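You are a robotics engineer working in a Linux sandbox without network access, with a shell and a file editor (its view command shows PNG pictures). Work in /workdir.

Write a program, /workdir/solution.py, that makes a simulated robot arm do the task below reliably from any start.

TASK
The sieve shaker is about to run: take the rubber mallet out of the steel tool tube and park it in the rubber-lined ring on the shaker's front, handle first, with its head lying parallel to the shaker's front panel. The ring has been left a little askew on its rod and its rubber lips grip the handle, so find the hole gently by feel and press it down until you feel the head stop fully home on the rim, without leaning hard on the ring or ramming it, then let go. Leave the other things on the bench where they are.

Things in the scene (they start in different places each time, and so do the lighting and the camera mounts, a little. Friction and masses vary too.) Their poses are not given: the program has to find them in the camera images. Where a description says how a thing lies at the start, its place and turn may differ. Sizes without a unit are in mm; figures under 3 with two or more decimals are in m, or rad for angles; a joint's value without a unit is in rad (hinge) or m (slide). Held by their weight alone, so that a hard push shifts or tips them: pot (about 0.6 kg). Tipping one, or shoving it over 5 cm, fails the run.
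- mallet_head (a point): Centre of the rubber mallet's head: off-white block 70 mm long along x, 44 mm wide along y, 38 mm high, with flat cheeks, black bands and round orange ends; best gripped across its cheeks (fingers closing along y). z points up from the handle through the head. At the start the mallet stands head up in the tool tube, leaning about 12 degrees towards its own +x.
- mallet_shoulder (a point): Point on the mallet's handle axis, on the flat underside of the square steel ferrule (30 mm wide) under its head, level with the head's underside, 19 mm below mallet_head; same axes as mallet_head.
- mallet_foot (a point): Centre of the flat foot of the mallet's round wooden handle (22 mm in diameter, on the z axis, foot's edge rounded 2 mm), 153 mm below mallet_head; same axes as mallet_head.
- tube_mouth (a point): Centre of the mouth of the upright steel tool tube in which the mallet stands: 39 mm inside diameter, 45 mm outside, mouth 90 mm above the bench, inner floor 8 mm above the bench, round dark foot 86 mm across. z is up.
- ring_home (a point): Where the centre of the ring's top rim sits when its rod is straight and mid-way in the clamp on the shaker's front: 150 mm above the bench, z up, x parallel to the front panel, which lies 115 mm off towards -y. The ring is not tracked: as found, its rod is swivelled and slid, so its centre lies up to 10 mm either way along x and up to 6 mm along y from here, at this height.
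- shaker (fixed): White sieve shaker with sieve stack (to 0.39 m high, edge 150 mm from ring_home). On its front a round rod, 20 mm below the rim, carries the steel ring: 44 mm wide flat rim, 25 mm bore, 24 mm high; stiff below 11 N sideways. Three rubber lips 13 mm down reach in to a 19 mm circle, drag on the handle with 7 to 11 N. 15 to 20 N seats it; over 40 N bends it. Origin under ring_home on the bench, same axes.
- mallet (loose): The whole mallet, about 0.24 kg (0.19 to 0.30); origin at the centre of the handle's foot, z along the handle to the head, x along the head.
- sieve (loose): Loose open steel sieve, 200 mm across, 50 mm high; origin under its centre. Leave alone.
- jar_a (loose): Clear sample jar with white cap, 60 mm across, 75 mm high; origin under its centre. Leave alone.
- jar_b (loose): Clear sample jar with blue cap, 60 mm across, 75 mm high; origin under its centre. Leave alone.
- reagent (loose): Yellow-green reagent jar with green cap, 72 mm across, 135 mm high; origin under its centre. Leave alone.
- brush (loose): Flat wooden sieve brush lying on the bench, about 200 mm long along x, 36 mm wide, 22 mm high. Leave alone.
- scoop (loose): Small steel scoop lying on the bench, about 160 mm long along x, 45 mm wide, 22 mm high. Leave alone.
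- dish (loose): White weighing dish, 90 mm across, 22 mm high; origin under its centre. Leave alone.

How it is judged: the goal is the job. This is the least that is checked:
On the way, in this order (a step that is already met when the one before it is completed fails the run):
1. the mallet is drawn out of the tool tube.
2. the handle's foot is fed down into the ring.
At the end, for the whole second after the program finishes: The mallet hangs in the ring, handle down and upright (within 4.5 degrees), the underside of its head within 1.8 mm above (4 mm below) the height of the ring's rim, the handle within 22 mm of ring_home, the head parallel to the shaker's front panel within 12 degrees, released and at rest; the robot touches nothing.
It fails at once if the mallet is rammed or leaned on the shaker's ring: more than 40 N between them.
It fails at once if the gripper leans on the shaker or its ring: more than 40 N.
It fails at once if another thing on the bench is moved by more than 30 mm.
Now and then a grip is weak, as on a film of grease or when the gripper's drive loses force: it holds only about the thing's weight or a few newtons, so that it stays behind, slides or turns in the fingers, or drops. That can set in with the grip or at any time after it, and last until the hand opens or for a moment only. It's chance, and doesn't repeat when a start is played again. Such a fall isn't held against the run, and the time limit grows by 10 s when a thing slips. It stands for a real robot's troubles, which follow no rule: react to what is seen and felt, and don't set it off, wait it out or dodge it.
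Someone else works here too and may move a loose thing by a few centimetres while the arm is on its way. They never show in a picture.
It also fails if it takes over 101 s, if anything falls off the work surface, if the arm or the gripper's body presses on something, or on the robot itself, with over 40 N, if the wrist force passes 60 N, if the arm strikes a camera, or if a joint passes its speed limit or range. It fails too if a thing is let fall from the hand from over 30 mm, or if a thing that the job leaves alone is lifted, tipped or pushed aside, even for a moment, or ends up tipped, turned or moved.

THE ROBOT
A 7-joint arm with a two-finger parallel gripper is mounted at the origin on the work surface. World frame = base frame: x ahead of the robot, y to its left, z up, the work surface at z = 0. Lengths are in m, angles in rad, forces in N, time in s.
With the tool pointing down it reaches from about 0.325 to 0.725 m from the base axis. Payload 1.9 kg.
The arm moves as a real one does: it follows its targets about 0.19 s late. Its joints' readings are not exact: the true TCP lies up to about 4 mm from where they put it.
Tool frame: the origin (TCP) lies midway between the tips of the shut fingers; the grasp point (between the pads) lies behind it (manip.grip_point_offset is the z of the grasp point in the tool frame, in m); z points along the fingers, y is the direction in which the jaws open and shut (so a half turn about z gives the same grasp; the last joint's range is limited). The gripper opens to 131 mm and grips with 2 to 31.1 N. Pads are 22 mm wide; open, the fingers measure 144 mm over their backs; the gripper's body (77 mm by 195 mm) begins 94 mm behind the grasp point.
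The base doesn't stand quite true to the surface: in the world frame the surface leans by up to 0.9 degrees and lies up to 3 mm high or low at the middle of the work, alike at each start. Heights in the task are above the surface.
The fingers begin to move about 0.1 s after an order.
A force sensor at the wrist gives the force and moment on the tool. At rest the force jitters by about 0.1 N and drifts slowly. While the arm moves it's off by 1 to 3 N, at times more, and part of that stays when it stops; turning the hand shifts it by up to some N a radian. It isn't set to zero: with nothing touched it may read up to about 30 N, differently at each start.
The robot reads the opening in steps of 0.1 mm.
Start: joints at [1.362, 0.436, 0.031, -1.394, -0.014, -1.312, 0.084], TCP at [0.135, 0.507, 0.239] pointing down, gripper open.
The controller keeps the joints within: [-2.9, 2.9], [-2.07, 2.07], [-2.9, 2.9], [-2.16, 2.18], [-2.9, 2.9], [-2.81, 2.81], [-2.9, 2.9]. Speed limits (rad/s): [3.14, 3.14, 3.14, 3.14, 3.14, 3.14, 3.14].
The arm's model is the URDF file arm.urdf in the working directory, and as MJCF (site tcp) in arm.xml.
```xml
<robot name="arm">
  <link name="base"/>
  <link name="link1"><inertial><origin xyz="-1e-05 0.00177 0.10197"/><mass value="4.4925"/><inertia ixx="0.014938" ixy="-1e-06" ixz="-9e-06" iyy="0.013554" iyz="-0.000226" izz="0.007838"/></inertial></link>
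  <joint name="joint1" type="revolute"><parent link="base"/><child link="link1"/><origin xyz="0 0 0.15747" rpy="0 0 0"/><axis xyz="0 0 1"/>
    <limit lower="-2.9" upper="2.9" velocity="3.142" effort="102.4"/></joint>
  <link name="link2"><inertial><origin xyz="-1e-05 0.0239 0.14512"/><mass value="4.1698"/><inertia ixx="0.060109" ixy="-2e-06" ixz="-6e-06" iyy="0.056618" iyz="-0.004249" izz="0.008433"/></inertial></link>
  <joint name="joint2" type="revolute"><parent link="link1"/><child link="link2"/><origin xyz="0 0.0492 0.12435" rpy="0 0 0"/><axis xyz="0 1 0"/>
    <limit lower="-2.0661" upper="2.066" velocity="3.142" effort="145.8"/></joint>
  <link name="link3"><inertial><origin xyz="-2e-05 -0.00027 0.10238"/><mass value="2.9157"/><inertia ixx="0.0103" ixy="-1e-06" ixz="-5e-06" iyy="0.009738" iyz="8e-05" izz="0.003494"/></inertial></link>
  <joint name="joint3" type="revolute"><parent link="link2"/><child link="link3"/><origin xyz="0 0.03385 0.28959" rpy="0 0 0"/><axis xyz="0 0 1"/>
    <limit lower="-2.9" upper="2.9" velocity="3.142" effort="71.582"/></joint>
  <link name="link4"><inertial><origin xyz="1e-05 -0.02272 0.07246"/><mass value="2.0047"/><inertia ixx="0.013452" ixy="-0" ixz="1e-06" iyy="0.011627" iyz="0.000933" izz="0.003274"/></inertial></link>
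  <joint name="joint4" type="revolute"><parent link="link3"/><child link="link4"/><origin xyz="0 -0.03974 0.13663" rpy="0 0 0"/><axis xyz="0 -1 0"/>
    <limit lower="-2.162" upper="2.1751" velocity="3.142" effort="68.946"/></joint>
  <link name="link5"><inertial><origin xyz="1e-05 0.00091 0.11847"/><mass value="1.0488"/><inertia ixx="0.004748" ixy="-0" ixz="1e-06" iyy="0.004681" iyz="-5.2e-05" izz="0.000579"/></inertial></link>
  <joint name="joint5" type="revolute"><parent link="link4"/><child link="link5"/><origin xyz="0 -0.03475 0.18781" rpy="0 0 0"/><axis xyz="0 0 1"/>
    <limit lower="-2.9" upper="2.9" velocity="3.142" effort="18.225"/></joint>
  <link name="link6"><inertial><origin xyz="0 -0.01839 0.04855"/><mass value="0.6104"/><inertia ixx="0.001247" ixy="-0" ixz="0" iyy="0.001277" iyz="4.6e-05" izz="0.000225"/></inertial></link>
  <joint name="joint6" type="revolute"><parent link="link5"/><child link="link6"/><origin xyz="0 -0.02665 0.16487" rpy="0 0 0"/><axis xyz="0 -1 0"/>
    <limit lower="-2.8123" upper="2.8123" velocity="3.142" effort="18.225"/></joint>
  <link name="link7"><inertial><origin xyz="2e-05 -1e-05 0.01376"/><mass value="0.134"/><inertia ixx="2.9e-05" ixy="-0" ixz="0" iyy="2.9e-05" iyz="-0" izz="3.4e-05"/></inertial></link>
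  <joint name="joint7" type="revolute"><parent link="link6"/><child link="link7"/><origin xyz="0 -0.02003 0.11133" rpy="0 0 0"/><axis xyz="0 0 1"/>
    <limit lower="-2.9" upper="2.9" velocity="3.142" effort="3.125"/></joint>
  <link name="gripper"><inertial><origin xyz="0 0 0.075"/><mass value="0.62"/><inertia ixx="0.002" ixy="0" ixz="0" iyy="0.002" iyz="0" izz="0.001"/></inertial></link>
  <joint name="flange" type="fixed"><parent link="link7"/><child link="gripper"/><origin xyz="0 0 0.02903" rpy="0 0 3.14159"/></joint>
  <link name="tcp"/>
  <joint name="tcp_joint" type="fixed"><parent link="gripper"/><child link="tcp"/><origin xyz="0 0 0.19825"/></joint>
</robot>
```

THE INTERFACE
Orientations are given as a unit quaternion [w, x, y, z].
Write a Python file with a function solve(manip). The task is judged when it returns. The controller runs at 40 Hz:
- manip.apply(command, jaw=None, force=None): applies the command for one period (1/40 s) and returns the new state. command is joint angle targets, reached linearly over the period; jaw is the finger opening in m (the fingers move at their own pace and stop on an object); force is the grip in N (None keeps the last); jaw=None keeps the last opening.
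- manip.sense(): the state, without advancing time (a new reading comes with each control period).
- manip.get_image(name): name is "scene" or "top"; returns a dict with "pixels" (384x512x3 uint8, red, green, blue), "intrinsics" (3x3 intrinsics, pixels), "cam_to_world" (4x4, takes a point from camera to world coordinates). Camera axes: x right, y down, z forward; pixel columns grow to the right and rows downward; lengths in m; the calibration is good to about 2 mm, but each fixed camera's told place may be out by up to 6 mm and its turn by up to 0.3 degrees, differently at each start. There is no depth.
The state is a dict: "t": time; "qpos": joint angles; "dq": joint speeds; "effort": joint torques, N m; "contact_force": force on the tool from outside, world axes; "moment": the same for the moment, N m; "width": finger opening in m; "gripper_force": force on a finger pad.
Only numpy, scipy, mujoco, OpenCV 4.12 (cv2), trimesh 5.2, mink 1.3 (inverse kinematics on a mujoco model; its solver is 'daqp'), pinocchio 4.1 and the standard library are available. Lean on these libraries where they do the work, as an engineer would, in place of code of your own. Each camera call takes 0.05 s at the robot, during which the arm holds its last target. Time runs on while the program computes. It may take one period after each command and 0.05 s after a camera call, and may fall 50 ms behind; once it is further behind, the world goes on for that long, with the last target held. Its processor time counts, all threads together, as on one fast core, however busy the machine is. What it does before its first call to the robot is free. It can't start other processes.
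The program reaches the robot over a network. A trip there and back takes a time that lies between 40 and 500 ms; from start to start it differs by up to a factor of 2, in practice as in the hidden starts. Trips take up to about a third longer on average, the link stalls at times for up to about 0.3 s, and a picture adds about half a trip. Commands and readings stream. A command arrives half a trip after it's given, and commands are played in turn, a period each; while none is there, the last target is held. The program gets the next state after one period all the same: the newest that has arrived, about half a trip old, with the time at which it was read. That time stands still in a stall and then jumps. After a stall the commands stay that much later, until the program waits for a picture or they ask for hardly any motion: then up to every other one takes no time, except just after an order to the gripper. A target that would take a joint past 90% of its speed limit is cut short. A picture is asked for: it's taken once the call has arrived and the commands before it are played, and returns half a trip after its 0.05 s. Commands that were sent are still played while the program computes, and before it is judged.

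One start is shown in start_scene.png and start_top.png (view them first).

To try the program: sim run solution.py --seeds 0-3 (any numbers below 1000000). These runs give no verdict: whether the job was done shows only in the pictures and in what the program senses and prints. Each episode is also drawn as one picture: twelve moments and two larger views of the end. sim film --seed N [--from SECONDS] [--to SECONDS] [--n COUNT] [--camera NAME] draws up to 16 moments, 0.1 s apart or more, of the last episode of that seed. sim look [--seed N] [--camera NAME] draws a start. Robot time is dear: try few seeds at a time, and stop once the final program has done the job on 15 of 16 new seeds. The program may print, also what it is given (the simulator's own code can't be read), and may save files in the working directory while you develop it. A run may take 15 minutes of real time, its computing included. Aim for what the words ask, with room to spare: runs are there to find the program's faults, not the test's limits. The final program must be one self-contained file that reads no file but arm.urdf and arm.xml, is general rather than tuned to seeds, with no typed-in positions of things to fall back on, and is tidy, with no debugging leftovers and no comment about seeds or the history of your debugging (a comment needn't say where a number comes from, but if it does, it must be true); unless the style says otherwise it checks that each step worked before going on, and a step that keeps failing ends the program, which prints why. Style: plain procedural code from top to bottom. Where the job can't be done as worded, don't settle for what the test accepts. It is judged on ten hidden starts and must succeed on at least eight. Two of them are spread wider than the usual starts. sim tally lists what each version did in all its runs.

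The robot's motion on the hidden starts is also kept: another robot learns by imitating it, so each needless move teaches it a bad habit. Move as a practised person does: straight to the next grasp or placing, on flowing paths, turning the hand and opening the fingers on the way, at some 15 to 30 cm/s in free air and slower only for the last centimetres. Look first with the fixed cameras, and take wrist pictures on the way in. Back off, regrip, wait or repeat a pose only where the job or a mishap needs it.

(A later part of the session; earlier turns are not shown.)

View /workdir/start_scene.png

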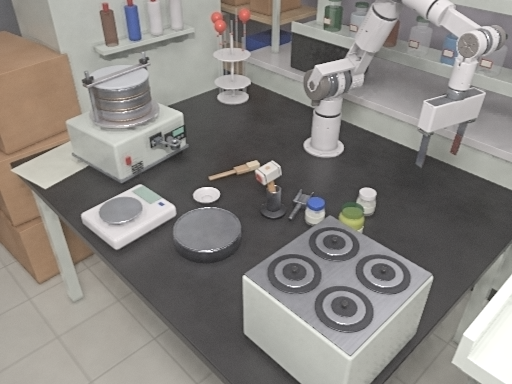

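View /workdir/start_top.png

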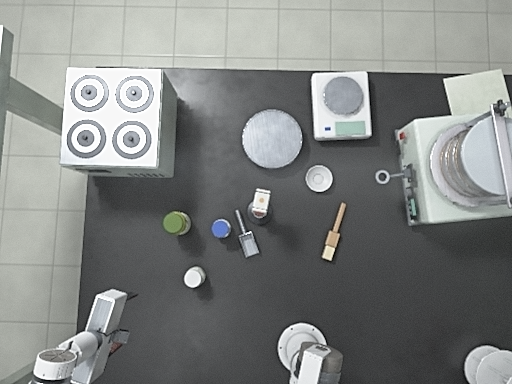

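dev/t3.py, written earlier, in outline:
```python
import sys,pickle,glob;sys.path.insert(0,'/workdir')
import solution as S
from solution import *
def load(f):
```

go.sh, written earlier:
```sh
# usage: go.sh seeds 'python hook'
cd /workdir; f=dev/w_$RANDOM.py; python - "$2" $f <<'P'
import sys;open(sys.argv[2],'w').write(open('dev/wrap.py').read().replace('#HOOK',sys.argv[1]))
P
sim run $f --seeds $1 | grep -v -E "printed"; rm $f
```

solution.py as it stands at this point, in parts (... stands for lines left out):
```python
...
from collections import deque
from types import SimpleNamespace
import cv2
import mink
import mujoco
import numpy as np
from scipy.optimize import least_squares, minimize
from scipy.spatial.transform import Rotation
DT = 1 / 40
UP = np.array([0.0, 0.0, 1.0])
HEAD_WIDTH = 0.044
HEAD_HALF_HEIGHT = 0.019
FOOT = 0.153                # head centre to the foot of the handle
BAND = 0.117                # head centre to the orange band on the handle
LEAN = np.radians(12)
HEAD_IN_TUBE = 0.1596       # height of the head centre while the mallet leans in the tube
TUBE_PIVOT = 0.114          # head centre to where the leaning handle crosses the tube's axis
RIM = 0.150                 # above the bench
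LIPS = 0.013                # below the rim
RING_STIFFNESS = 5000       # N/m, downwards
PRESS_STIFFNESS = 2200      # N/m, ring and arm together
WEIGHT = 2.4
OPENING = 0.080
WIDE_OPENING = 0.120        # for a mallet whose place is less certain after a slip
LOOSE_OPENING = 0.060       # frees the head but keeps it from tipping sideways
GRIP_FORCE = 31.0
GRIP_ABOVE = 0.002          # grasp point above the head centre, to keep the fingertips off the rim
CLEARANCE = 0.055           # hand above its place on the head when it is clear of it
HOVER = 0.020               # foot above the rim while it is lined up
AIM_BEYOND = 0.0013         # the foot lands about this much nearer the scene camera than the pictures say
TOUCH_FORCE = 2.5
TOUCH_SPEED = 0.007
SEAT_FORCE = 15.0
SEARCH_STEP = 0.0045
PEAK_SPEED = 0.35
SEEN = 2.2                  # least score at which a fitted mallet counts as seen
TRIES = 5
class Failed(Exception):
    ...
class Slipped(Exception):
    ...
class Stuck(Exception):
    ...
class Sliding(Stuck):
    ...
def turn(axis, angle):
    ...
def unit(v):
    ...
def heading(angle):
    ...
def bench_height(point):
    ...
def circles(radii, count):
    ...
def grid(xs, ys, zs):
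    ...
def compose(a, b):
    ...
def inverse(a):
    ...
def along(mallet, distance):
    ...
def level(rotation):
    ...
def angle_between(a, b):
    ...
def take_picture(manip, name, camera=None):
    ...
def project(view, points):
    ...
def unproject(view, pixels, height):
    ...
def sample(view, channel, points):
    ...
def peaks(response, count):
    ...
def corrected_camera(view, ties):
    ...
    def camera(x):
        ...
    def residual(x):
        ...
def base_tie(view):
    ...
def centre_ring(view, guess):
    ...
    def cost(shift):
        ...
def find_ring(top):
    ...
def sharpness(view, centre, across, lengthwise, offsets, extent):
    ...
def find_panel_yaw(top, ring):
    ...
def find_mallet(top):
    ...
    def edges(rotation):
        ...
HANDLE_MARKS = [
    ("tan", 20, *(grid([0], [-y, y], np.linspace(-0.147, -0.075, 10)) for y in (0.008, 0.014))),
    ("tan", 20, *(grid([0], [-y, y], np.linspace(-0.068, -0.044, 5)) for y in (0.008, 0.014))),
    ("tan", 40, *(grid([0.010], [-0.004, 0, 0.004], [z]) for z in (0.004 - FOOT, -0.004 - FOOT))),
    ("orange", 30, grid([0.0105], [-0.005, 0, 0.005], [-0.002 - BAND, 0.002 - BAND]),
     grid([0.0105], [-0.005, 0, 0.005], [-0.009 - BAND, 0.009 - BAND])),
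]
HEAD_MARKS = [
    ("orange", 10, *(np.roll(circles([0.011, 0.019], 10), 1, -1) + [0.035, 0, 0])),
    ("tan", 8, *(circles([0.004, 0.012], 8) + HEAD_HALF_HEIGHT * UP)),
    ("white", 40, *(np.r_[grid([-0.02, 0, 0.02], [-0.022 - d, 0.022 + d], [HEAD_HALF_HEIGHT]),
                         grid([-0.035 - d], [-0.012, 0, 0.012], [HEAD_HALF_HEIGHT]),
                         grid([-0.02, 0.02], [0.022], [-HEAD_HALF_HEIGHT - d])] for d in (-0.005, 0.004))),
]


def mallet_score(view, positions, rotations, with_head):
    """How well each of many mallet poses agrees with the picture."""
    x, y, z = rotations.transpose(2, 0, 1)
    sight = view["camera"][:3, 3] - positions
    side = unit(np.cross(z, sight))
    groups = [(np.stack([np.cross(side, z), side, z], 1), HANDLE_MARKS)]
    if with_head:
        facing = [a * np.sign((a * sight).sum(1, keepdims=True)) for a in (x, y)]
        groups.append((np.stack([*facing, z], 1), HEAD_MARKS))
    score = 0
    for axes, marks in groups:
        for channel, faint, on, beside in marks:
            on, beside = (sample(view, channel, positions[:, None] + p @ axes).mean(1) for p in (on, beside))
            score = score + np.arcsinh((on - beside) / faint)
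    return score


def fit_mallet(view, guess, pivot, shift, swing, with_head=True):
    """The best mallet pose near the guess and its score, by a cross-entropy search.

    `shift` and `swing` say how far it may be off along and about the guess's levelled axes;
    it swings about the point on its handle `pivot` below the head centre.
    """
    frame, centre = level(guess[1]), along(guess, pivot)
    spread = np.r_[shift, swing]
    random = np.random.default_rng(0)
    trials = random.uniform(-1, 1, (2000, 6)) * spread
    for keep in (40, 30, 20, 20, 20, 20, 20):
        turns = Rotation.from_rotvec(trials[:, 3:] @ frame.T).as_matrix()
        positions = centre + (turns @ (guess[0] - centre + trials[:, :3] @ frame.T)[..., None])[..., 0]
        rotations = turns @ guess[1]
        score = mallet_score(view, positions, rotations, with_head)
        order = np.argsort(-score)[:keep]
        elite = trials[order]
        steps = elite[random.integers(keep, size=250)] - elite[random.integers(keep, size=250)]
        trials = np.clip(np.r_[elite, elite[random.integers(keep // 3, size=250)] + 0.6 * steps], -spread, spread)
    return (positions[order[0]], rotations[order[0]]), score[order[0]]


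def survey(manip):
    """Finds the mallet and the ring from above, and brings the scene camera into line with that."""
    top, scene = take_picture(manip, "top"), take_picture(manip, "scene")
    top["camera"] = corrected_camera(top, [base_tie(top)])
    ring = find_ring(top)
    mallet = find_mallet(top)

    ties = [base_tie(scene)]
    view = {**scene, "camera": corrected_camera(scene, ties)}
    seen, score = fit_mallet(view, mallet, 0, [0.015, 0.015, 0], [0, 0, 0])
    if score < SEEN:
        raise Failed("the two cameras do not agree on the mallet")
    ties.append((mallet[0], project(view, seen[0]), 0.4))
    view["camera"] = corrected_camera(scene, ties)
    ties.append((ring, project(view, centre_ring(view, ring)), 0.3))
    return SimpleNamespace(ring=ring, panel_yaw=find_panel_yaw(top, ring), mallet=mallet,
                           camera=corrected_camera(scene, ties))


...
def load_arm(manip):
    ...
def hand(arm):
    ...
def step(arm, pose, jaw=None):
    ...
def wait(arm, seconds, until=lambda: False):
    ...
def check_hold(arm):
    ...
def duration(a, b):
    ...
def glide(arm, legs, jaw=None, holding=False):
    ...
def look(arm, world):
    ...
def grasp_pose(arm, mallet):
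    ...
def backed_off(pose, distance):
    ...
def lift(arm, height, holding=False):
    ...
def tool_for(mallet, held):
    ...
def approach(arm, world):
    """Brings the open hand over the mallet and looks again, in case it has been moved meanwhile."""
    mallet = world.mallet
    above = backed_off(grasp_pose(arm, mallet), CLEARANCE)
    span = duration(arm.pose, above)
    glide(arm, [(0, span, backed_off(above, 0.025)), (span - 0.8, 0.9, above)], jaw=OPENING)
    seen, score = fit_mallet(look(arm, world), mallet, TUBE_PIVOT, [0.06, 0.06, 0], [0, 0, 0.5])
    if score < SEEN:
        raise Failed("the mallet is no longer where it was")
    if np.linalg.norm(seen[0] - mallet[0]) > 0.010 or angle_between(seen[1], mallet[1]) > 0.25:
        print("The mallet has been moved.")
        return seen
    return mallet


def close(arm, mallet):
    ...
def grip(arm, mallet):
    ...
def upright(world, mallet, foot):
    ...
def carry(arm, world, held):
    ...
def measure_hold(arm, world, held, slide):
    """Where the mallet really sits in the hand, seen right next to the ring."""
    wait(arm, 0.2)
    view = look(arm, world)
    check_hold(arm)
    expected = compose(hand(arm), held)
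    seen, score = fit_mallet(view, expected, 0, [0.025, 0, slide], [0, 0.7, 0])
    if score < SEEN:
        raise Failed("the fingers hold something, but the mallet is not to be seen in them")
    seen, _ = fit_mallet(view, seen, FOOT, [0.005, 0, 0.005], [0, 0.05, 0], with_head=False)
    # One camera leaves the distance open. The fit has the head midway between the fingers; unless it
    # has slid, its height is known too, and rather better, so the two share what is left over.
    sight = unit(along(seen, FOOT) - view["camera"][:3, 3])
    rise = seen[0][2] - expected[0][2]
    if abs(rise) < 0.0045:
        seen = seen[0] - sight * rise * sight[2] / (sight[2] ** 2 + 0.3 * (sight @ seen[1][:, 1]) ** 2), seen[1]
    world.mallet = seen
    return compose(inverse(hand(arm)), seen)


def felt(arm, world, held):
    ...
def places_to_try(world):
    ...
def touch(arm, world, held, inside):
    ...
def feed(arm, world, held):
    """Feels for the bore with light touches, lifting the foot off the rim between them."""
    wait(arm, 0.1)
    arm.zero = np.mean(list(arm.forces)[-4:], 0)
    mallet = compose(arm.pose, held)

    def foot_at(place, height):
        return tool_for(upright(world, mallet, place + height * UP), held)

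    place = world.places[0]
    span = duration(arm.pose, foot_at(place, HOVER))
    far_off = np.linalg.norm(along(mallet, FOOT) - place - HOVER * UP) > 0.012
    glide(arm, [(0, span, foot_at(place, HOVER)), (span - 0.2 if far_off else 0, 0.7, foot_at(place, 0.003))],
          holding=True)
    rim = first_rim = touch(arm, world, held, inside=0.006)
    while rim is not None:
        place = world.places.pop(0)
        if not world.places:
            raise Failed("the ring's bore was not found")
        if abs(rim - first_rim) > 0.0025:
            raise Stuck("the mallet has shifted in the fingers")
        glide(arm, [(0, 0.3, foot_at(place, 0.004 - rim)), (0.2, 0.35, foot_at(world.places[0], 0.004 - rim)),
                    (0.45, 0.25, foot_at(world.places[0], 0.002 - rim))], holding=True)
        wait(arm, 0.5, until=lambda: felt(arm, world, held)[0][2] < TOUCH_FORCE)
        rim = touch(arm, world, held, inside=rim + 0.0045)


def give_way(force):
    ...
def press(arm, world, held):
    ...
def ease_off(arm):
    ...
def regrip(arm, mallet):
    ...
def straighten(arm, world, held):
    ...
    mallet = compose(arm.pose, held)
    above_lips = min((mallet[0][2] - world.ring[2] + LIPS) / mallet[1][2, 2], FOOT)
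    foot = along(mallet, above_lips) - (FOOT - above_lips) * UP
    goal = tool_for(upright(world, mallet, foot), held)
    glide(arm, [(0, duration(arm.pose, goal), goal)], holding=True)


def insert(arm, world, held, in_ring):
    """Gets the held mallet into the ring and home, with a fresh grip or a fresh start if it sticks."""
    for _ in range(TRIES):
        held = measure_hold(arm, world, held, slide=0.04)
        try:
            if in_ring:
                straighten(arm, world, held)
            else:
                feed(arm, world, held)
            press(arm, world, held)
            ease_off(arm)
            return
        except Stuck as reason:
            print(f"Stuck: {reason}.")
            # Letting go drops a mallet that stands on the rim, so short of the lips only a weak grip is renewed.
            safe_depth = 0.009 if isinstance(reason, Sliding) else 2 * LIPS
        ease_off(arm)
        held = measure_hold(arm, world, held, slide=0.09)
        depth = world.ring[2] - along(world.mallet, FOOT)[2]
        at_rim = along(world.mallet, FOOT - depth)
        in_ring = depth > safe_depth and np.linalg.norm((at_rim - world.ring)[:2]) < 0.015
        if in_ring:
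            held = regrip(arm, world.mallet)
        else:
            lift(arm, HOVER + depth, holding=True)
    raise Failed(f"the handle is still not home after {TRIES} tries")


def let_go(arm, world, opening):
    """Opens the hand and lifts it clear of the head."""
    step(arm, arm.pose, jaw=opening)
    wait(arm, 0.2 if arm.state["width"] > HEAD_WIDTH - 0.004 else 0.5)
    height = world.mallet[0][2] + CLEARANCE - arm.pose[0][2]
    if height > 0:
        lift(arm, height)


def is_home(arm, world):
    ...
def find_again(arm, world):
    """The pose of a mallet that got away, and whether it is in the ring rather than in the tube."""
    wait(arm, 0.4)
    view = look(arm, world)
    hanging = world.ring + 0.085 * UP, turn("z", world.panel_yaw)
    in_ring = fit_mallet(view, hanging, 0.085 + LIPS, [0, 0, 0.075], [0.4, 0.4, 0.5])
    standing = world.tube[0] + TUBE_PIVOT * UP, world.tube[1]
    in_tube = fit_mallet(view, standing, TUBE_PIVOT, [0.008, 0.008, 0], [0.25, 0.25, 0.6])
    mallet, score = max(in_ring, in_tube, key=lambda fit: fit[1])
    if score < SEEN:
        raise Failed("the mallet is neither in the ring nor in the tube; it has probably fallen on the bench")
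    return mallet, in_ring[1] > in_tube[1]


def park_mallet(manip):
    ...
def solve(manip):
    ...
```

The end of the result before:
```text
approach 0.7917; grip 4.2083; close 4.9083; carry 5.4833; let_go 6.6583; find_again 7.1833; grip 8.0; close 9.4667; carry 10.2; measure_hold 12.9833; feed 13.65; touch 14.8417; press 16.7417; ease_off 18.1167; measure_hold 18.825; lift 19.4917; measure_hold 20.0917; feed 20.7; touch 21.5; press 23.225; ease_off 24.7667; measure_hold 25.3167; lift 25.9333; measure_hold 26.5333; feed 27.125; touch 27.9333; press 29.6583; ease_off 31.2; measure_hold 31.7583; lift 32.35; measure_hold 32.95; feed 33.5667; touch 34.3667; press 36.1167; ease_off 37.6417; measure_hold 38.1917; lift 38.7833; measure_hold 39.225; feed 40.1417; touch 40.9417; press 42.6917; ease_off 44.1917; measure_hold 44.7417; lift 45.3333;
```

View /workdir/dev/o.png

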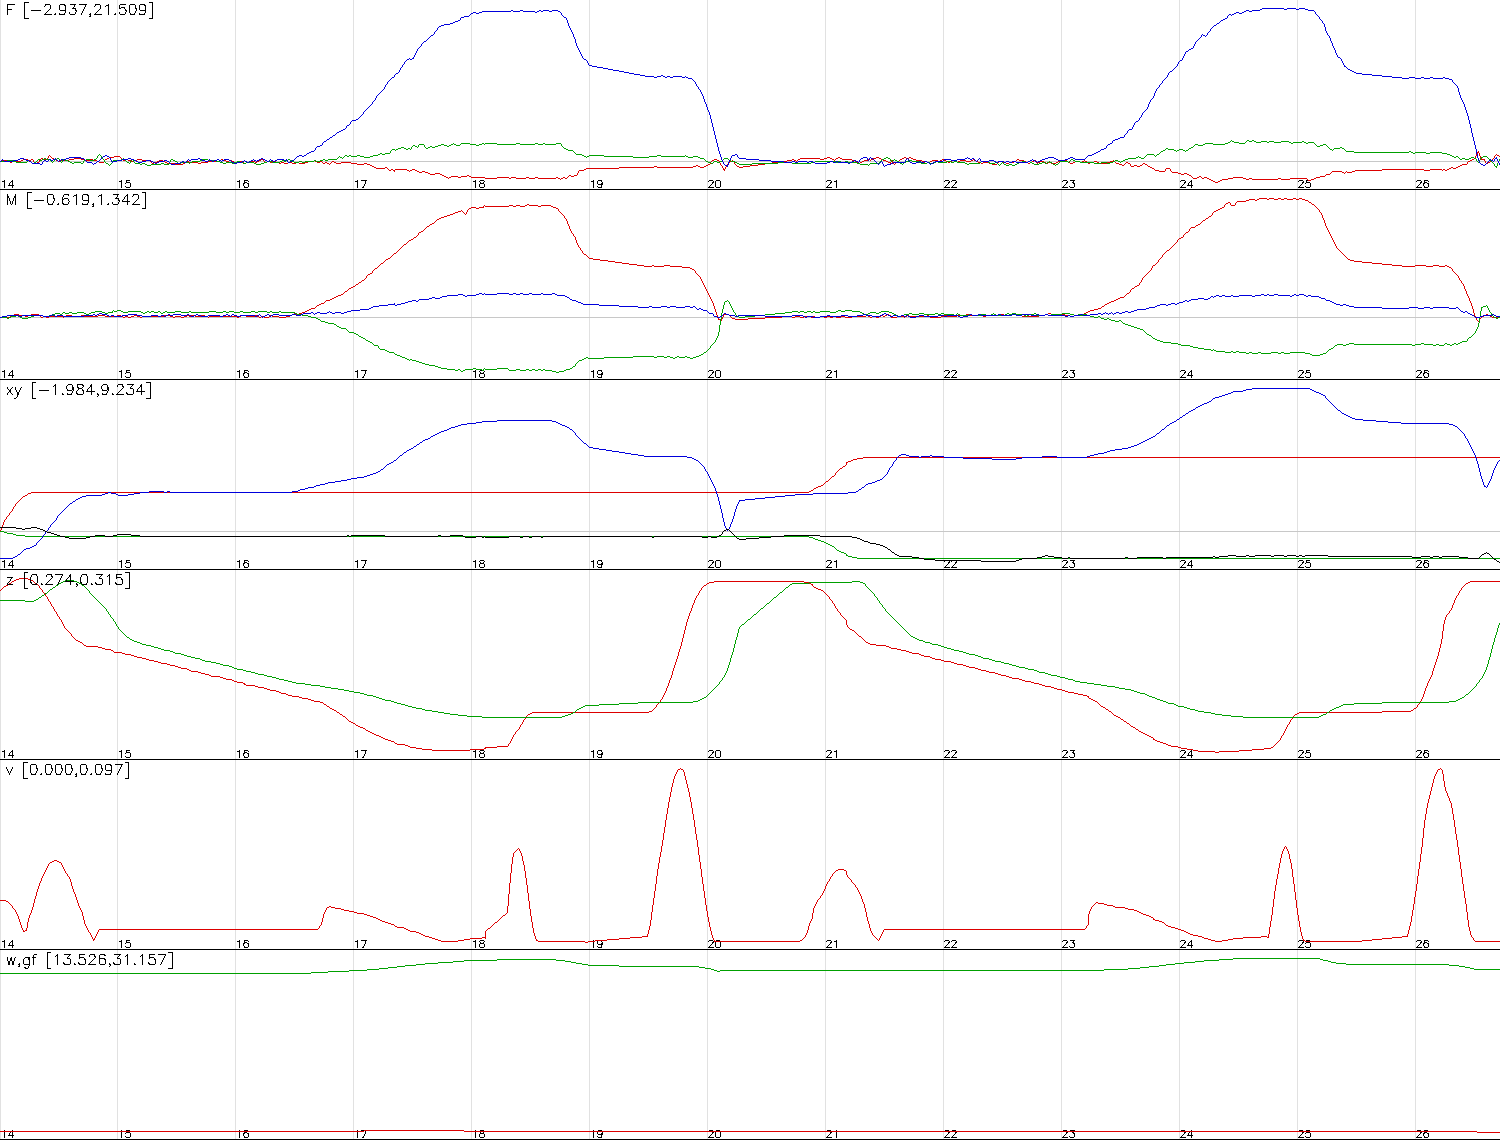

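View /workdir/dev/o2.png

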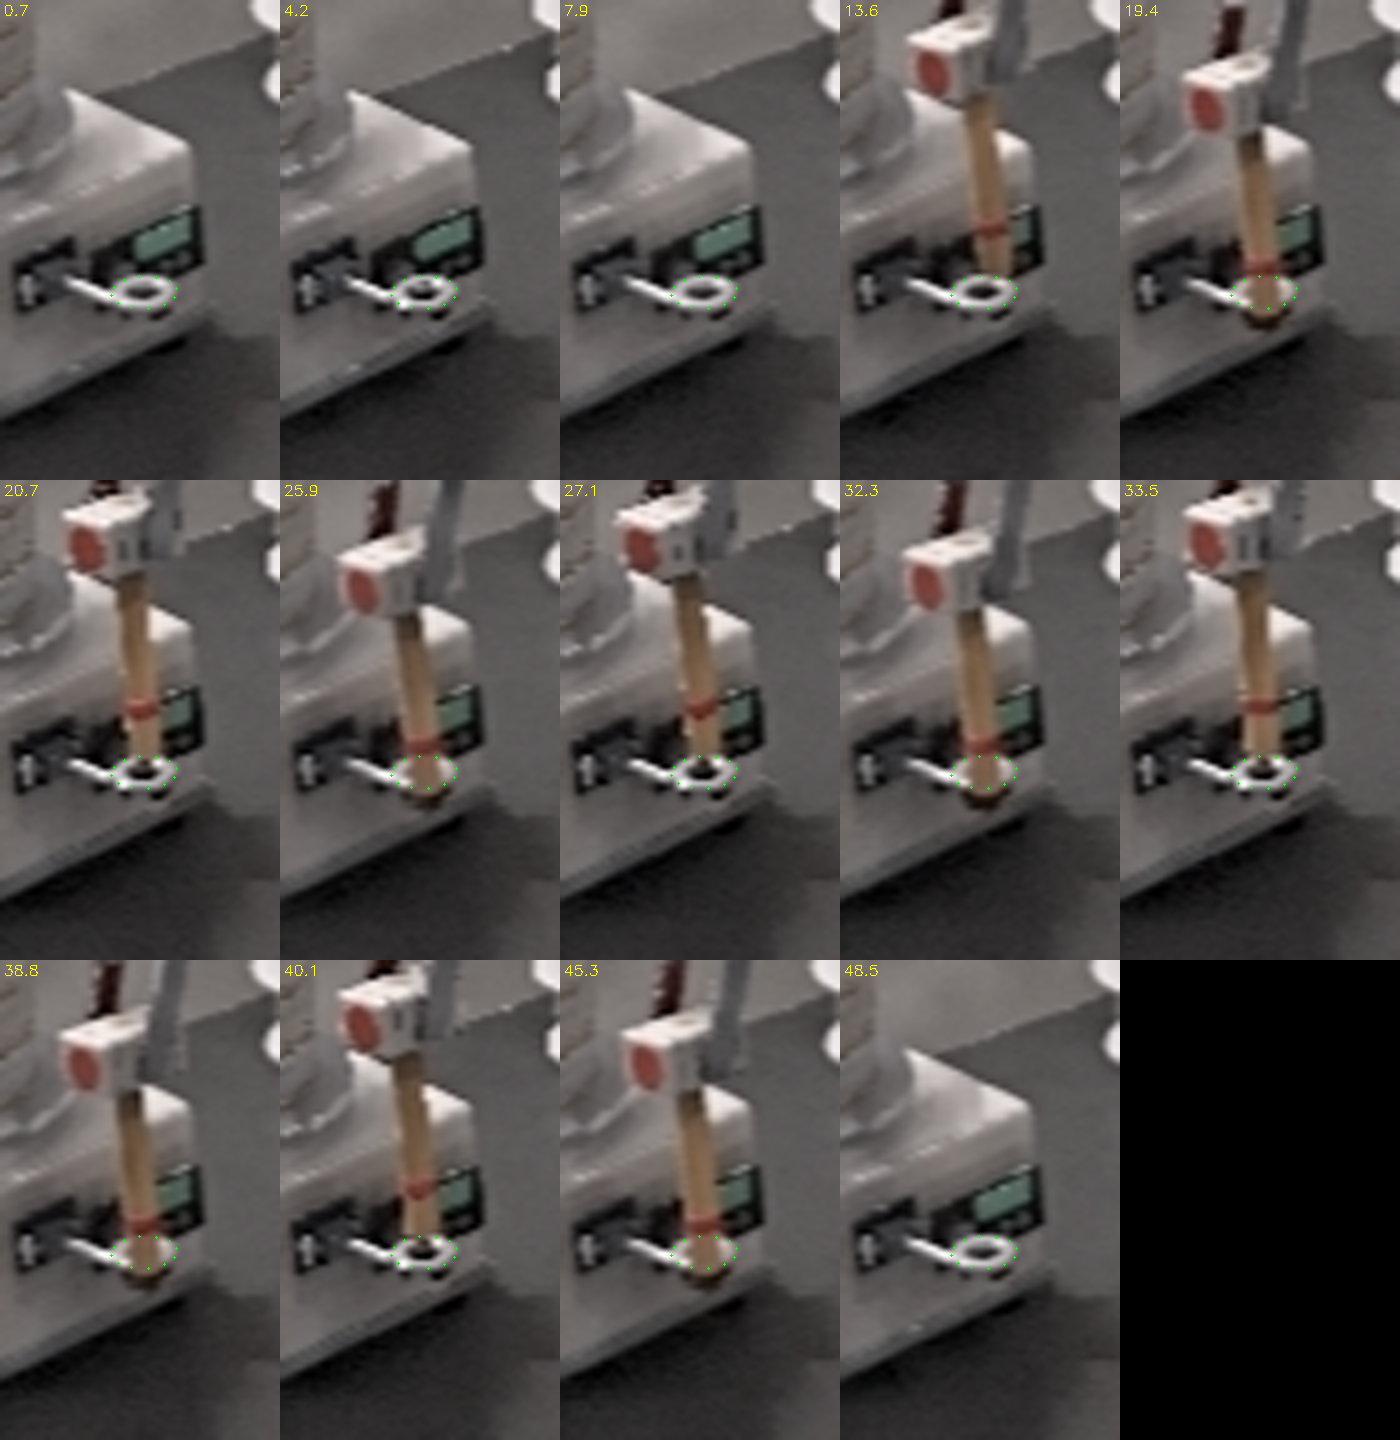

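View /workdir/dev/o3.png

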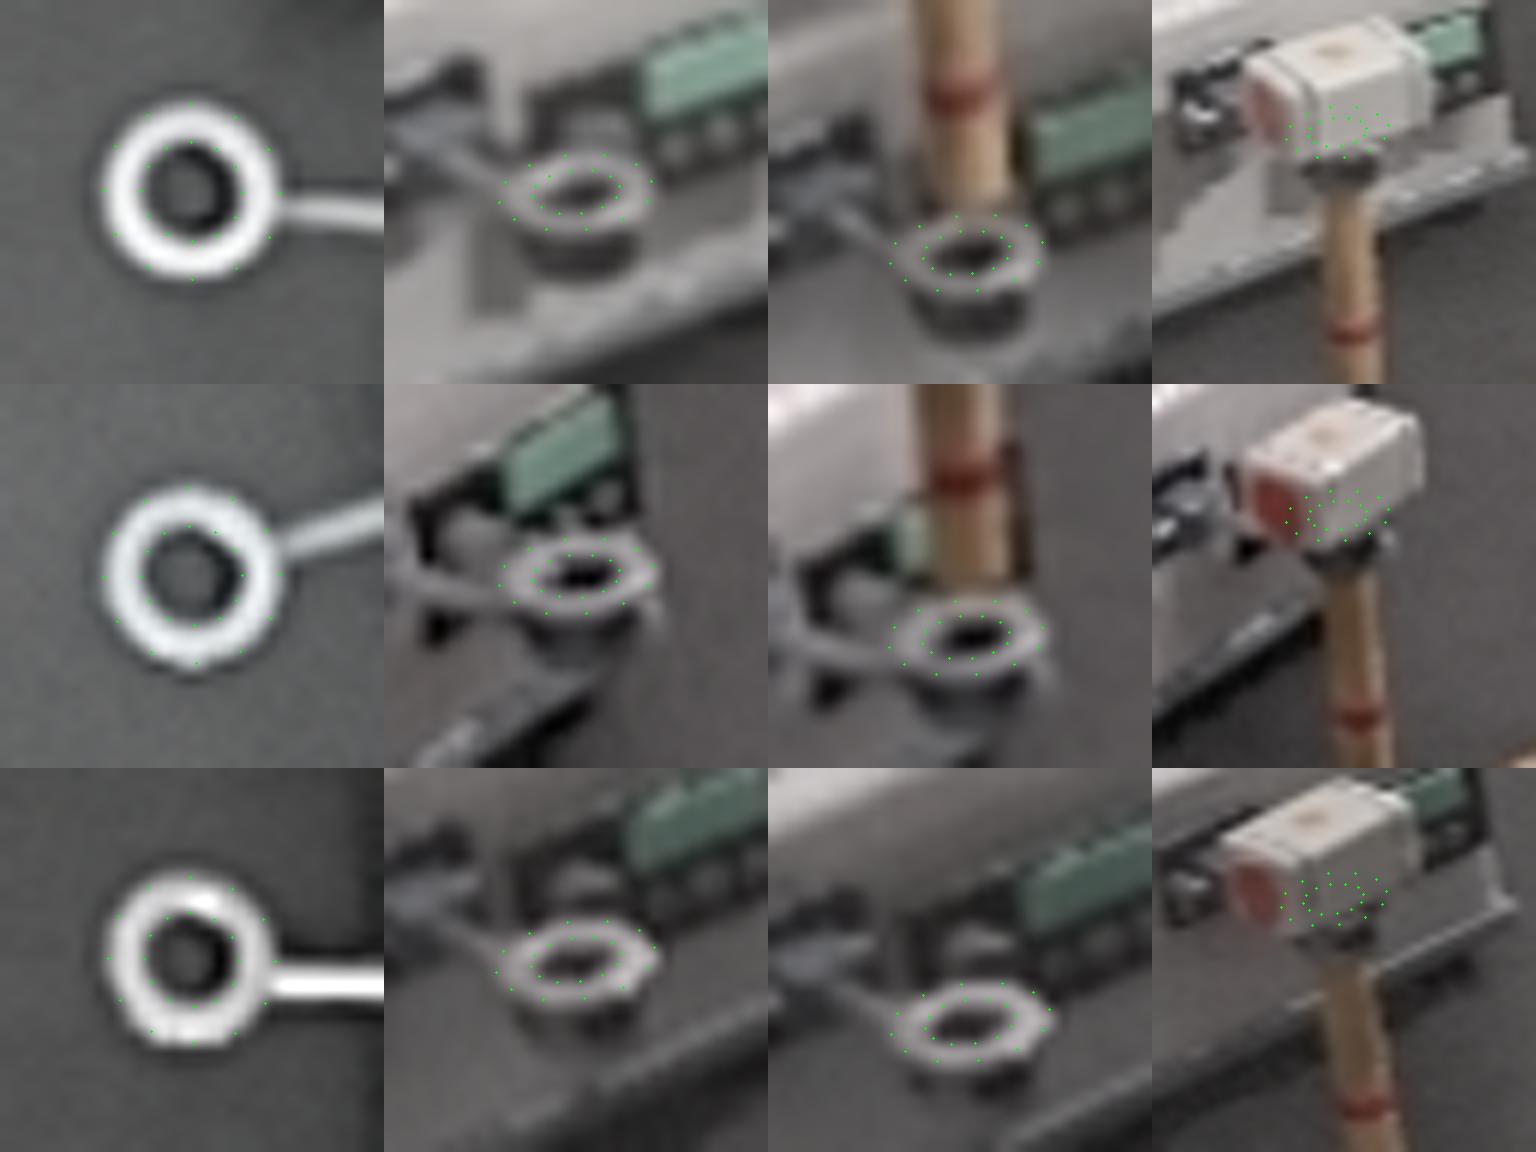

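```bash
cd /workdir; cat > dev/t4.py <<'E'
import sys;sys.path.insert(0,'/workdir/dev')
from t3 import *
rows=[];seen=set()
for f in sorted(glob.glob('dev/r/*.pkl'))[3:]:
    log,ims,w,V=load(f);tg=[l[0] for l in log]
    if 'let_go' not in tg or 'ease_off' not in tg or len(ims) not in(5,7):continue
    v=V[2];wd=log[tg.index('measure_hold')][2]['width']*1e3;wd0=log[tg.index('carry')][2]['width']*1e3
    away=unit((w.ring-w.camera[:3,3])*[1,1,0]);right=np.cross(away,UP)
    r,g,b=cv2.split(ims[4][1]['pixels'].astype('f4'));grey=(r+g+b)/3
    out=[]
    for ch in (r-b,(r-b)/(grey+60),(r-b)/(grey+5),np.tanh((r-b)/35)):
        v['x']=ch;zs=np.linspace(-.125,-.04,18);ss=np.arange(-.016,.0161,.00025)
        P=lambda o:sample(v,'x',w.ring+zs[:,None,None]*UP+(ss[:,None]+o)*right)
        best=max(((sum((sample(v,'x',w.ring+zs[:,None]*UP+(a+(c-a)*zs/-.134+s*o)[:,None]*right)*k).mean() for s in(-1,1) for o,k in((.008,1),(.014,-1))),a) for a in np.arange(-.005,.0051,.0004) for c in np.arange(-.009,.009,.0006)))
        out.append(best[1]*1e3)
    sc=take_picture(SimpleNamespace(get_image=lambda n:ims[1][1]),'scene',w.camera)
    rr=(centre_ring(sc,w.ring)-w.ring)@right*1e3
    print(f[-15:],'w %.1f %.1f'%(wd0,wd),np.array(out),'ring %.1f'%rr,tg.count('touch')//35);rows.append(out+[rr])
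R=np.array(rows);print(R.mean(0).round(2).tolist(),R.std(0).round(2).tolist(),(R[:,:4]-R[:,4:]).std(0).round(2).tolist())
E
python dev/t4.py
```

```text
14185511824.pkl w 43.7 43.7 [ 5.  -3.4 -5.   5. ] ring 0.6 0
14185567647.pkl w 43.7 43.7 [-1.8 -5.  -5.   3.4] ring 0.2 0
14186207877.pkl w 44.0 44.0 [0.6 3.4 4.2 0.6] ring 0.4 0
14190911628.pkl w 43.8 43.8 [-0.6  4.6  5.   0.6] ring -0.1 0
14220870388.pkl w 44.0 44.0 [ 0.6 -2.6 -3.4  2.2] ring -1.4 0
14223836002.pkl w 44.0 44.0 [-0.6  5.   5.   0.2] ring 0.4 0
14364574277.pkl w 43.8 43.8 [-0.6  5.   5.  -1.4] ring 0.4 0
14367231331.pkl w 43.7 43.7 [-1.8  5.   5.  -1.8] ring 0.6 0
14367842923.pkl w 43.8 43.8 [-1.  -4.6 -5.  -1. ] ring -0.2 0
14371003979.pkl w 43.8 43.8 [3.4 5.  5.  3.8] ring -0.1 0
14400649654.pkl w 43.8 43.7 [ 1.8 -5.  -5.   1.4] ring -0.1 0
14402986609.pkl w 43.8 43.8 [-2.2  4.2  5.  -1.4] ring 0.2 0
14403574829.pkl w 44.0 44.0 [0.6 2.6 3.4 2.2] ring -0.9 0
14636057747.pkl w 43.7 43.7 [-0.2 -5.  -5.  -1. ] ring 1.7 0
14639801538.pkl w 43.7 43.8 [ 0.2  5.   5.  -0.6] ring -0.1 0
14642173203.pkl w 43.8 43.8 [0.6 5.  5.  2.6] ring 0.6 0
14643054646.pkl w 43.7 43.7 [0.2 5.  5.  0.2] ring 0.6 0
14677916852.pkl w 43.7 43.7 [ 0.2  3.4 -5.   0.2] ring -1.4 0
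14679592563.pkl w 43.7 43.7 [-0.6  5.  -5.  -1. ] ring -0.5 0
14681549448.pkl w 43.7 43.7 [-1.   3.8  4.6  0.2] ring 1.1 0
15054472045.pkl w 43.8 43.8 [1.  5.  5.  2.2] ring -0.8 0
15681587473.pkl w 44.1 44.1 [ 0.6  5.   5.  -1. ] ring -0.3 0
15990438362.pkl w 44.0 44.0 [ 1.4 -4.2 -4.6  1.8] ring -0.4 21
16002001486.pkl w 44.1 44.1 [0.6 3.4 4.2 0.6] ring -0.3 26
16086364015.pkl w 43.7 43.7 [ 0.6 -5.   5.   1.4] ring 0.6 1
16090735065.pkl w 43.7 43.7 [-3.4 -4.2 -5.  -1.8] ring 0.5 3
16321316807.pkl w 43.7 43.7 [ 0.6 -5.  -5.   0.6] ring 0.1 2
16321771761.pkl w 43.7 43.7 [-0.2 -4.6 -5.   1.4] ring -1.8 1
16326569868.pkl w 43.7 43.7 [ 1.8 -5.  -5.   1.8] ring 1.1 6
16332586065.pkl w 43.8 43.8 [2.6 5.  5.  3.4] ring 0.9 7
16347611439.pkl w 43.7 43.7 [1.  5.  5.  0.6] ring -0.7 1
16350793359.pkl w 43.8 43.8 [-2.2  5.   5.  -0.6] ring 1.2 2
[0.23, 1.15, 0.89, 0.78, 0.07] [1.64, 4.41, 4.76, 1.71, 0.78] [1.88, 4.49, 4.67, 1.97]
```

```bash
cd /workdir; cat > dev/t5.py <<'E'
import sys;sys.path.insert(0,'/workdir/dev')
from t3 import *
rows=[]
A,C=np.meshgrid(np.arange(-.005,.0051,.00025),np.arange(-.009,.009,.0004));A=A.ravel();C=C.ravel()
for f in sorted(glob.glob('dev/r/*.pkl'))[3:]:
    log,ims,w,V=load(f);tg=[l[0] for l in log]
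    if 'let_go' not in tg or 'ease_off' not in tg or len(ims) not in(5,7):continue
    away=unit((w.ring-w.camera[:3,3])*[1,1,0]);right=np.cross(away,UP)
    def est(v,o0,zs):
        ax=o0+zs[:,None]*UP+(A[:,None]+(C-A)[:,None]*(zs-zs.max()*0)/-.134)[...,None]*right
        g=lambda ch,o:sample(v,ch,ax+o*right)
        tan=sum(g('tan',s*.008)-g('tan',s*.014) for s in(-1,1)).mean(1)/2
        e=lambda ch,d:sum(abs(g(ch,s*(.011-d))-g(ch,s*(.011+d))) for s in(-1,1)).mean(1)/2
        eg,el=e('grey',.002),e('log',.002);t=np.arcsinh(tan/20)
        return [A[s.argmax()]*1e3 for s in (t,eg,el,t+np.arcsinh(eg/30),t+np.arcsinh(el/.3),t+.5*np.arcsinh(el/.3))]
    out=est(V[2],w.ring,np.linspace(-.125,-.04,24))
    print(f[-15:],np.array(out));rows.append(out)
R=np.array(rows);print(R.mean(0).round(2).tolist(),R.std(0).round(2).tolist(),np.median(abs(R-np.median(R,0)),0).round(2).tolist())
E
python dev/t5.py
```

```text
14185511824.pkl [5.  1.  3.  1.8 3.5 3.5]
14185567647.pkl [-0.7  0.3  0.   0.3  0.   0. ]
14186207877.pkl [-1.5 -1.2 -0.7 -1.2 -1.  -1. ]
14190911628.pkl [-1.2 -1.   0.5 -1.   0.5  0.3]
14220870388.pkl [ 0.5 -0.5 -0.2 -1.   0.   0. ]
14223836002.pkl [-1.  -1.  -1.  -1.  -1.5 -1.5]
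14364574277.pkl [-0.5  0.5  0.3  0.   0.3 -0.5]
14367231331.pkl [-1.5 -0.2 -0.2 -0.2 -0.2 -0.5]
14367842923.pkl [-0.5 -0.7 -0.7 -0.7 -0.7 -1. ]
14371003979.pkl [4.  1.  1.3 1.  1.5 1.5]
14400649654.pkl [2.3 0.3 0.3 0.5 0.8 0.8]
14402986609.pkl [-1.2 -1.5 -1.5 -1.7 -1.  -1. ]
14403574829.pkl [ 0.5 -1.  -0.7 -0.5 -0.5 -1. ]
14636057747.pkl [-0.7  0.   1.3  0.3  0.5  0.5]
14639801538.pkl [-0.7 -1.   1.  -0.7  1.   0.5]
14642173203.pkl [0.5 2.3 3.  2.3 3.  2.8]
14643054646.pkl [-0.2  0.5 -0.2  0.  -0.2 -0.2]
14677916852.pkl [ 1.  -1.  -0.7 -1.  -1.  -0.2]
14679592563.pkl [-0.7 -0.7 -0.5 -0.7 -1.7 -1.5]
14681549448.pkl [-0.5 -1.5 -1.5 -1.  -1.5 -1. ]
15054472045.pkl [1.3 0.8 0.8 0.8 0.8 0.8]
15681587473.pkl [ 1.  -0.5  0.   0.5  0.   0. ]
15990438362.pkl [1.3 2.5 3.8 2.5 3.3 2.8]
16002001486.pkl [0.3 0.5 1.  0.5 0.5 0.5]
16086364015.pkl [ 1.  -1.2 -0.7 -0.5  0.   0. ]
16090735065.pkl [-3.  -0.5 -2.  -2.  -2.7 -2.7]
16321316807.pkl [ 0.5 -0.2  0.5  0.5  0.5  0.5]
16321771761.pkl [-0.7  1.3  0.5  1.3  0.5  0.5]
16326569868.pkl [ 4.   0.3 -1.5  0.5 -0.7 -0.7]
16332586065.pkl [2.  1.  0.5 0.5 0.5 1.3]
16347611439.pkl [ 1.5 -0.5 -0.2  0.   0.5  0.5]
16350793359.pkl [-2.2 -1.5 -3.5 -1.5 -2.7 -2.7]
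[0.29, -0.12, 0.04, -0.06, 0.05, 0.02] [1.76, 1.03, 1.44, 1.08, 1.43, 1.37] [1.0, 0.63, 0.63, 0.75, 0.75, 0.75]
```

```bash
cd /workdir; python - <<'E'
s=open('solution.py').read()
def rep(a,b):
    global s
    assert s.count(a)==1,(s.count(a),a);s=s.replace(a,b)
a=s.index('def mallet_score');b=s.index('def fit_mallet')
s=s[:a]+'''def mallet_score(view, positions, rotations, handle_only):
    """How well each of many mallet poses agrees with the picture."""
    x, y, z = rotations.transpose(2, 0, 1)
    sight = view["camera"][:3, 3] - positions
    side = unit(np.cross(z, sight))
    handle_axes = np.stack([np.cross(side, z), side, z], 1)
    head_axes = np.stack([a * np.sign((a * sight).sum(1, keepdims=True)) for a in (x, y)] + [z], 1)

    def contrast(axes, channel, faint, on, beside):
        on, beside = (sample(view, channel, positions[:, None] + points @ axes) for points in (on, beside))
        return (on - beside) / faint

    score = sum(np.arcsinh(contrast(handle_axes, *mark).mean(1)) for mark in HANDLE_MARKS)
    if handle_only:
        return score + 2 * np.arcsinh(abs(contrast(handle_axes, *HANDLE_OUTLINE)).mean(1))
    return score + sum(np.arcsinh(contrast(head_axes, *mark).mean(1)) for mark in HEAD_MARKS)


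'''+s[b:]
rep('HEAD_MARKS = [','''HANDLE_OUTLINE = ("grey", 30, *(grid([0], [-y, y], np.linspace(-0.147, -0.044, 24)) for y in (0.009, 0.013)))
HEAD_MARKS = [''')
rep('swing, with_head=True)','swing, handle_only=False)')
rep('rotations, with_head)\n        order','rotations, handle_only)\n        order')
rep('with_head=False','handle_only=True')
rep('''    if score < SEEN:
        raise Failed("the two cameras''','''    if score < 1.5:
        raise Failed("the two cameras''')
rep('''                           camera=corrected_camera(scene, ties))''','''                           camera=corrected_camera(scene, ties), least_score=min(0.6 * score, 2.2))''')
import re
s=re.sub(r'SEEN = .*\n','',s).replace('SEEN','world.least_score')
rep('rim = first_rim = touch','rim = touch')
rep('''        place = world.places.pop(0)
        if not world.places:
            raise Failed("the ring's bore was not found")
        if abs(rim - first_rim) > 0.0025:
            raise Stuck("the mallet has shifted in the fingers")
''','''        if not -0.002 < rim < 0.0035:
            raise Stuck("the rim is not felt where the foot should meet it")
        place = world.places.pop(0)
        if not world.places:
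            raise Failed("the ring's bore was not found")
''')
a=s.index('def insert(');b=s.index('def let_go')
s=s[:a]+'''def rest_on_rim(arm, world, held):
    """Corrects the hold along the camera's line of sight so that the foot stands where it is felt, on the rim."""
    force, depth = felt(arm, world, held)
    if force[2] < TOUCH_FORCE / 2:
        return held
    sight = world.camera[:3, 3] - world.ring
    shift = sight / sight[2] * np.clip(depth - 0.001, -0.008, 0.008)
    return held[0] + hand(arm)[1].T @ shift, held[1]


def insert(arm, world, held, in_ring):
    """Gets the held mallet into the ring and home, with a fresh grip or a fresh start if it sticks."""
    for _ in range(TRIES):
        held = measure_hold(arm, world, held, slide=0.04)
        try:
            if in_ring:
                straighten(arm, world, held)
            else:
                feed(arm, world, held)
            press(arm, world, held)
            ease_off(arm)
            return
        except Stuck as reason:
            print(f"Stuck: {reason}.")
            # Letting go drops a mallet that stands on the rim, so short of the lips only a weak grip is renewed.
            safe_depth = 0.009 if isinstance(reason, Sliding) else 2 * LIPS
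        ease_off(arm)
        held = measure_hold(arm, world, held, slide=0.09)
        _, depth = felt(arm, world, held)
        off_centre = np.linalg.norm(along(world.mallet, FOOT - depth) - world.ring)
        in_ring = depth > safe_depth and off_centre < 0.015
        if in_ring:
            held = regrip(arm, world.mallet)
        else:
            held = rest_on_rim(arm, world, held)
            lift(arm, HOVER + depth, holding=True)
    raise Failed(f"the handle is still not home after {TRIES} tries")


'''+s[b:]
rep('''    in_tube = fit_mallet(view, standing, TUBE_PIVOT, [0.008, 0.008, 0], [0.25, 0.25, 0.6])
''','''    # A sideways lean is hard to judge from one camera, so it is believed only if it fits clearly better.
    square, askew = (fit_mallet(view, standing, TUBE_PIVOT, [0.008, 0.008, 0], [roll, LEAN, 0.6]) for roll in (0, LEAN))
    in_tube = askew if askew[1] > square[1] + 0.4 else square
''')
open('solution.py','w').write(s)
E
sed -i 's/P,R,True)/P,R,False)/g' dev/audit.py
cat > dev/skew.txt <<'E'
_mh=S['measure_hold'];cnt=[0]
def mh(arm,w,held,slide):
    h=_mh(arm,w,held,slide);cnt[0]+=1
    if cnt[0]>1:return h
    d=w.ring-w.camera[:3,3];return h[0]+arm.pose[1].T@(d/np.linalg.norm(d)*.012),h[1]
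S['measure_hold']=mh
E
bash dev/go.sh 30 "FAULT=('carry',1,.0465,31.,30)"; bash dev/go.sh 38 "$(cat dev/skew.txt)"; bash dev/go.sh 33,35 ""
```

```text
seed 30: ran (27.84 s, 0.16 s of it while the program computed)
  peaks (forces smoothed over 0.04 s; joint_speed as a share of its limit): {'wrist_N': 19.6, 'joint_speed': 0.44}
    . fit_mallet ('4.2', ([4.47, 1.47, 0.  ]), ([0., 0., 0.]))
    . fit_mallet ('3.7', ([1.42, 1.3 , 0.  ]), ([-1.11,  0.  ,  5.24]))
    FAULT ('carry', 1, 0.0465, 31.0, 30) 5.4333
    Slipped: the fingers are 38 mm apart, not on the head's cheeks.
    . fit_mallet ('1.3', ([40.24, 56.33, 28.37]), ([-17.69,  22.85,  21.96]))
    . fit_mallet ('4.3', ([ 21.94, -10.75,  -2.65]), ([-0.  , 12.  ,  0.44]))
    . fit_mallet ('4.3', ([ 22.17, -10.64,  -2.65]), ([ 1.21, 11.8 , -0.02]))
    . fit_mallet ('5.4', ([-3.82, -0.37, -1.57]), ([0.  , 0.86, 0.  ]))
    . fit_mallet ('3.9', ([-3.62, -0.35,  0.28]), ([ 0.  , -1.46, -0.  ]))
    . touch (15.8917, np.float64(1.9), ([ -0.18,  -0.69, 149.73]))
    . touch (17.9667, None, ([ -3.39,  -4.88, 146.51]))
    . press (22.1083, ([-2.86, -4.07, 15.9 ]), ([-4.6,  3.5, 16.6]))
    . fit_mallet ('5.5', ([ 0.46, -0.19, -0.46]), ([0.42, 0.79, 0.24]))
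    The mallet is parked in the ring.
    dev/r/16577072678.pkl
1 run
seed 38: ran (28.7 s, 0.32 s of it while the program computed)
  peaks (forces smoothed over 0.04 s; joint_speed as a share of its limit): {'wrist_N': 20.33, 'joint_speed': 0.26}
    . fit_mallet ('6.1', ([-2.32, -0.29,  0.  ]), ([0., 0., 0.]))
    . fit_mallet ('6.0', ([-0.54, -0.22, -0.  ]), ([-0.86, -0.  ,  4.03]))
    . fit_mallet ('7.1', ([-3.2 , -0.17, -0.95]), ([-0.  , -0.41, -0.  ]))
    . fit_mallet ('5.1', ([ 1.42,  0.08, -0.21]), ([0.  , 0.76, 0.  ]))
    . touch (12.0583, None, ([ -0.44,  -0.97, 146.63]))
    Stuck: the handle stops short.
    . fit_mallet ('6.8', ([-2.2 , -0.11,  0.76]), ([0.  , 0.53, 0.  ]))
    . fit_mallet ('4.9', ([0.39, 0.02, 0.39]), ([0.  , 0.02, 0.  ]))
    . fit_mallet ('7.0', ([-0.53, -0.03, -2.43]), ([-0.  , -0.17,  0.  ]))
    . fit_mallet ('4.9', ([1.39, 0.07, 0.94]), ([ 0.  ,  0.48, -0.  ]))
    . touch (18.7583, None, ([ -0.71,  -1.09, 147.01]))
    . press (23.0333, ([ 0.93, -0.74, 16.33]), ([-4.69,  3.52, 16.47]))
    . fit_mallet ('6.6', ([-0.84,  1.24,  0.34]), ([-2.29, -1.35,  1.26]))
    The mallet is parked in the ring.
    dev/r/16621254338.pkl
1 run
seed 33: ran (28.57 s, 0.09 s of it while the program computed)
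  peaks (forces smoothed over 0.04 s; joint_speed as a share of its limit): {'wrist_N': 17.01, 'joint_speed': 0.26}
    . fit_mallet ('4.7', ([-1.08,  3.17,  0.  ]), ([0., 0., 0.]))
    . fit_mallet ('4.6', ([-0.15, -0.73,  0.  ]), ([-0.79, -0.  ,  3.71]))
    . fit_mallet ('4.4', ([-2.95,  0.41, -0.57]), ([ 0.  ,  0.67, -0.  ]))
    . fit_mallet ('4.1', ([ 1.01, -0.14, -0.04]), ([ 0.  ,  0.19, -0.  ]))
    . touch (10.7667, np.float64(1.2), ([  0.14,  -0.93, 150.21]))
    . touch (12.5667, np.float64(-0.1), ([ -2.35,  -4.73, 151.39]))
    . touch (14.5917, np.float64(1.1), ([  2.56,   2.72, 150.49]))
    . touch (16.375, np.float64(-0.1), ([  2.13,  -5.07, 151.43]))
    . touch (18.4, None, ([ -5.  ,  -0.24, 147.9 ]))
    . press (22.775, ([-1.18,  1.12, 16.65]), ([-1.27,  5.01, 16.48]))
    . fit_mallet ('4.6', ([-0.07,  0.34, -0.29]), ([-0.6 , -0.2 ,  3.66]))
    The mallet is parked in the ring.
    dev/r/16668840878.pkl
seed 35: ran (20.15 s, 0.07 s of it while the program computed)
  peaks (forces smoothed over 0.04 s; joint_speed as a share of its limit): {'wrist_N': 20.08, 'joint_speed': 0.24}
    . fit_mallet ('4.7', ([-1.99,  0.18,  0.  ]), ([0., 0., 0.]))
    . fit_mallet ('4.6', ([0.3 , 0.66, 0.  ]), ([-0.02,  0.  ,  0.09]))
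    . fit_mallet ('5.3', ([-0.91, -0.19, -2.24]), ([0.  , 2.41, 0.  ]))
    . fit_mallet ('5.2', ([-4.06, -0.83,  0.1 ]), ([ 0. , -2.3, -0. ]))
    . touch (10.6583, None, ([ -0.92,  -1.11, 146.73]))
    . press (14.8333, ([-0.51, -0.02, 15.82]), ([-5.49,  3.35, 19.03]))
    . fit_mallet ('5.0', ([-0.03, -0.59, -0.32]), ([ 1.04, -0.28,  1.39]))
    The mallet is parked in the ring.
    dev/r/16653942718.pkl
2 run
```

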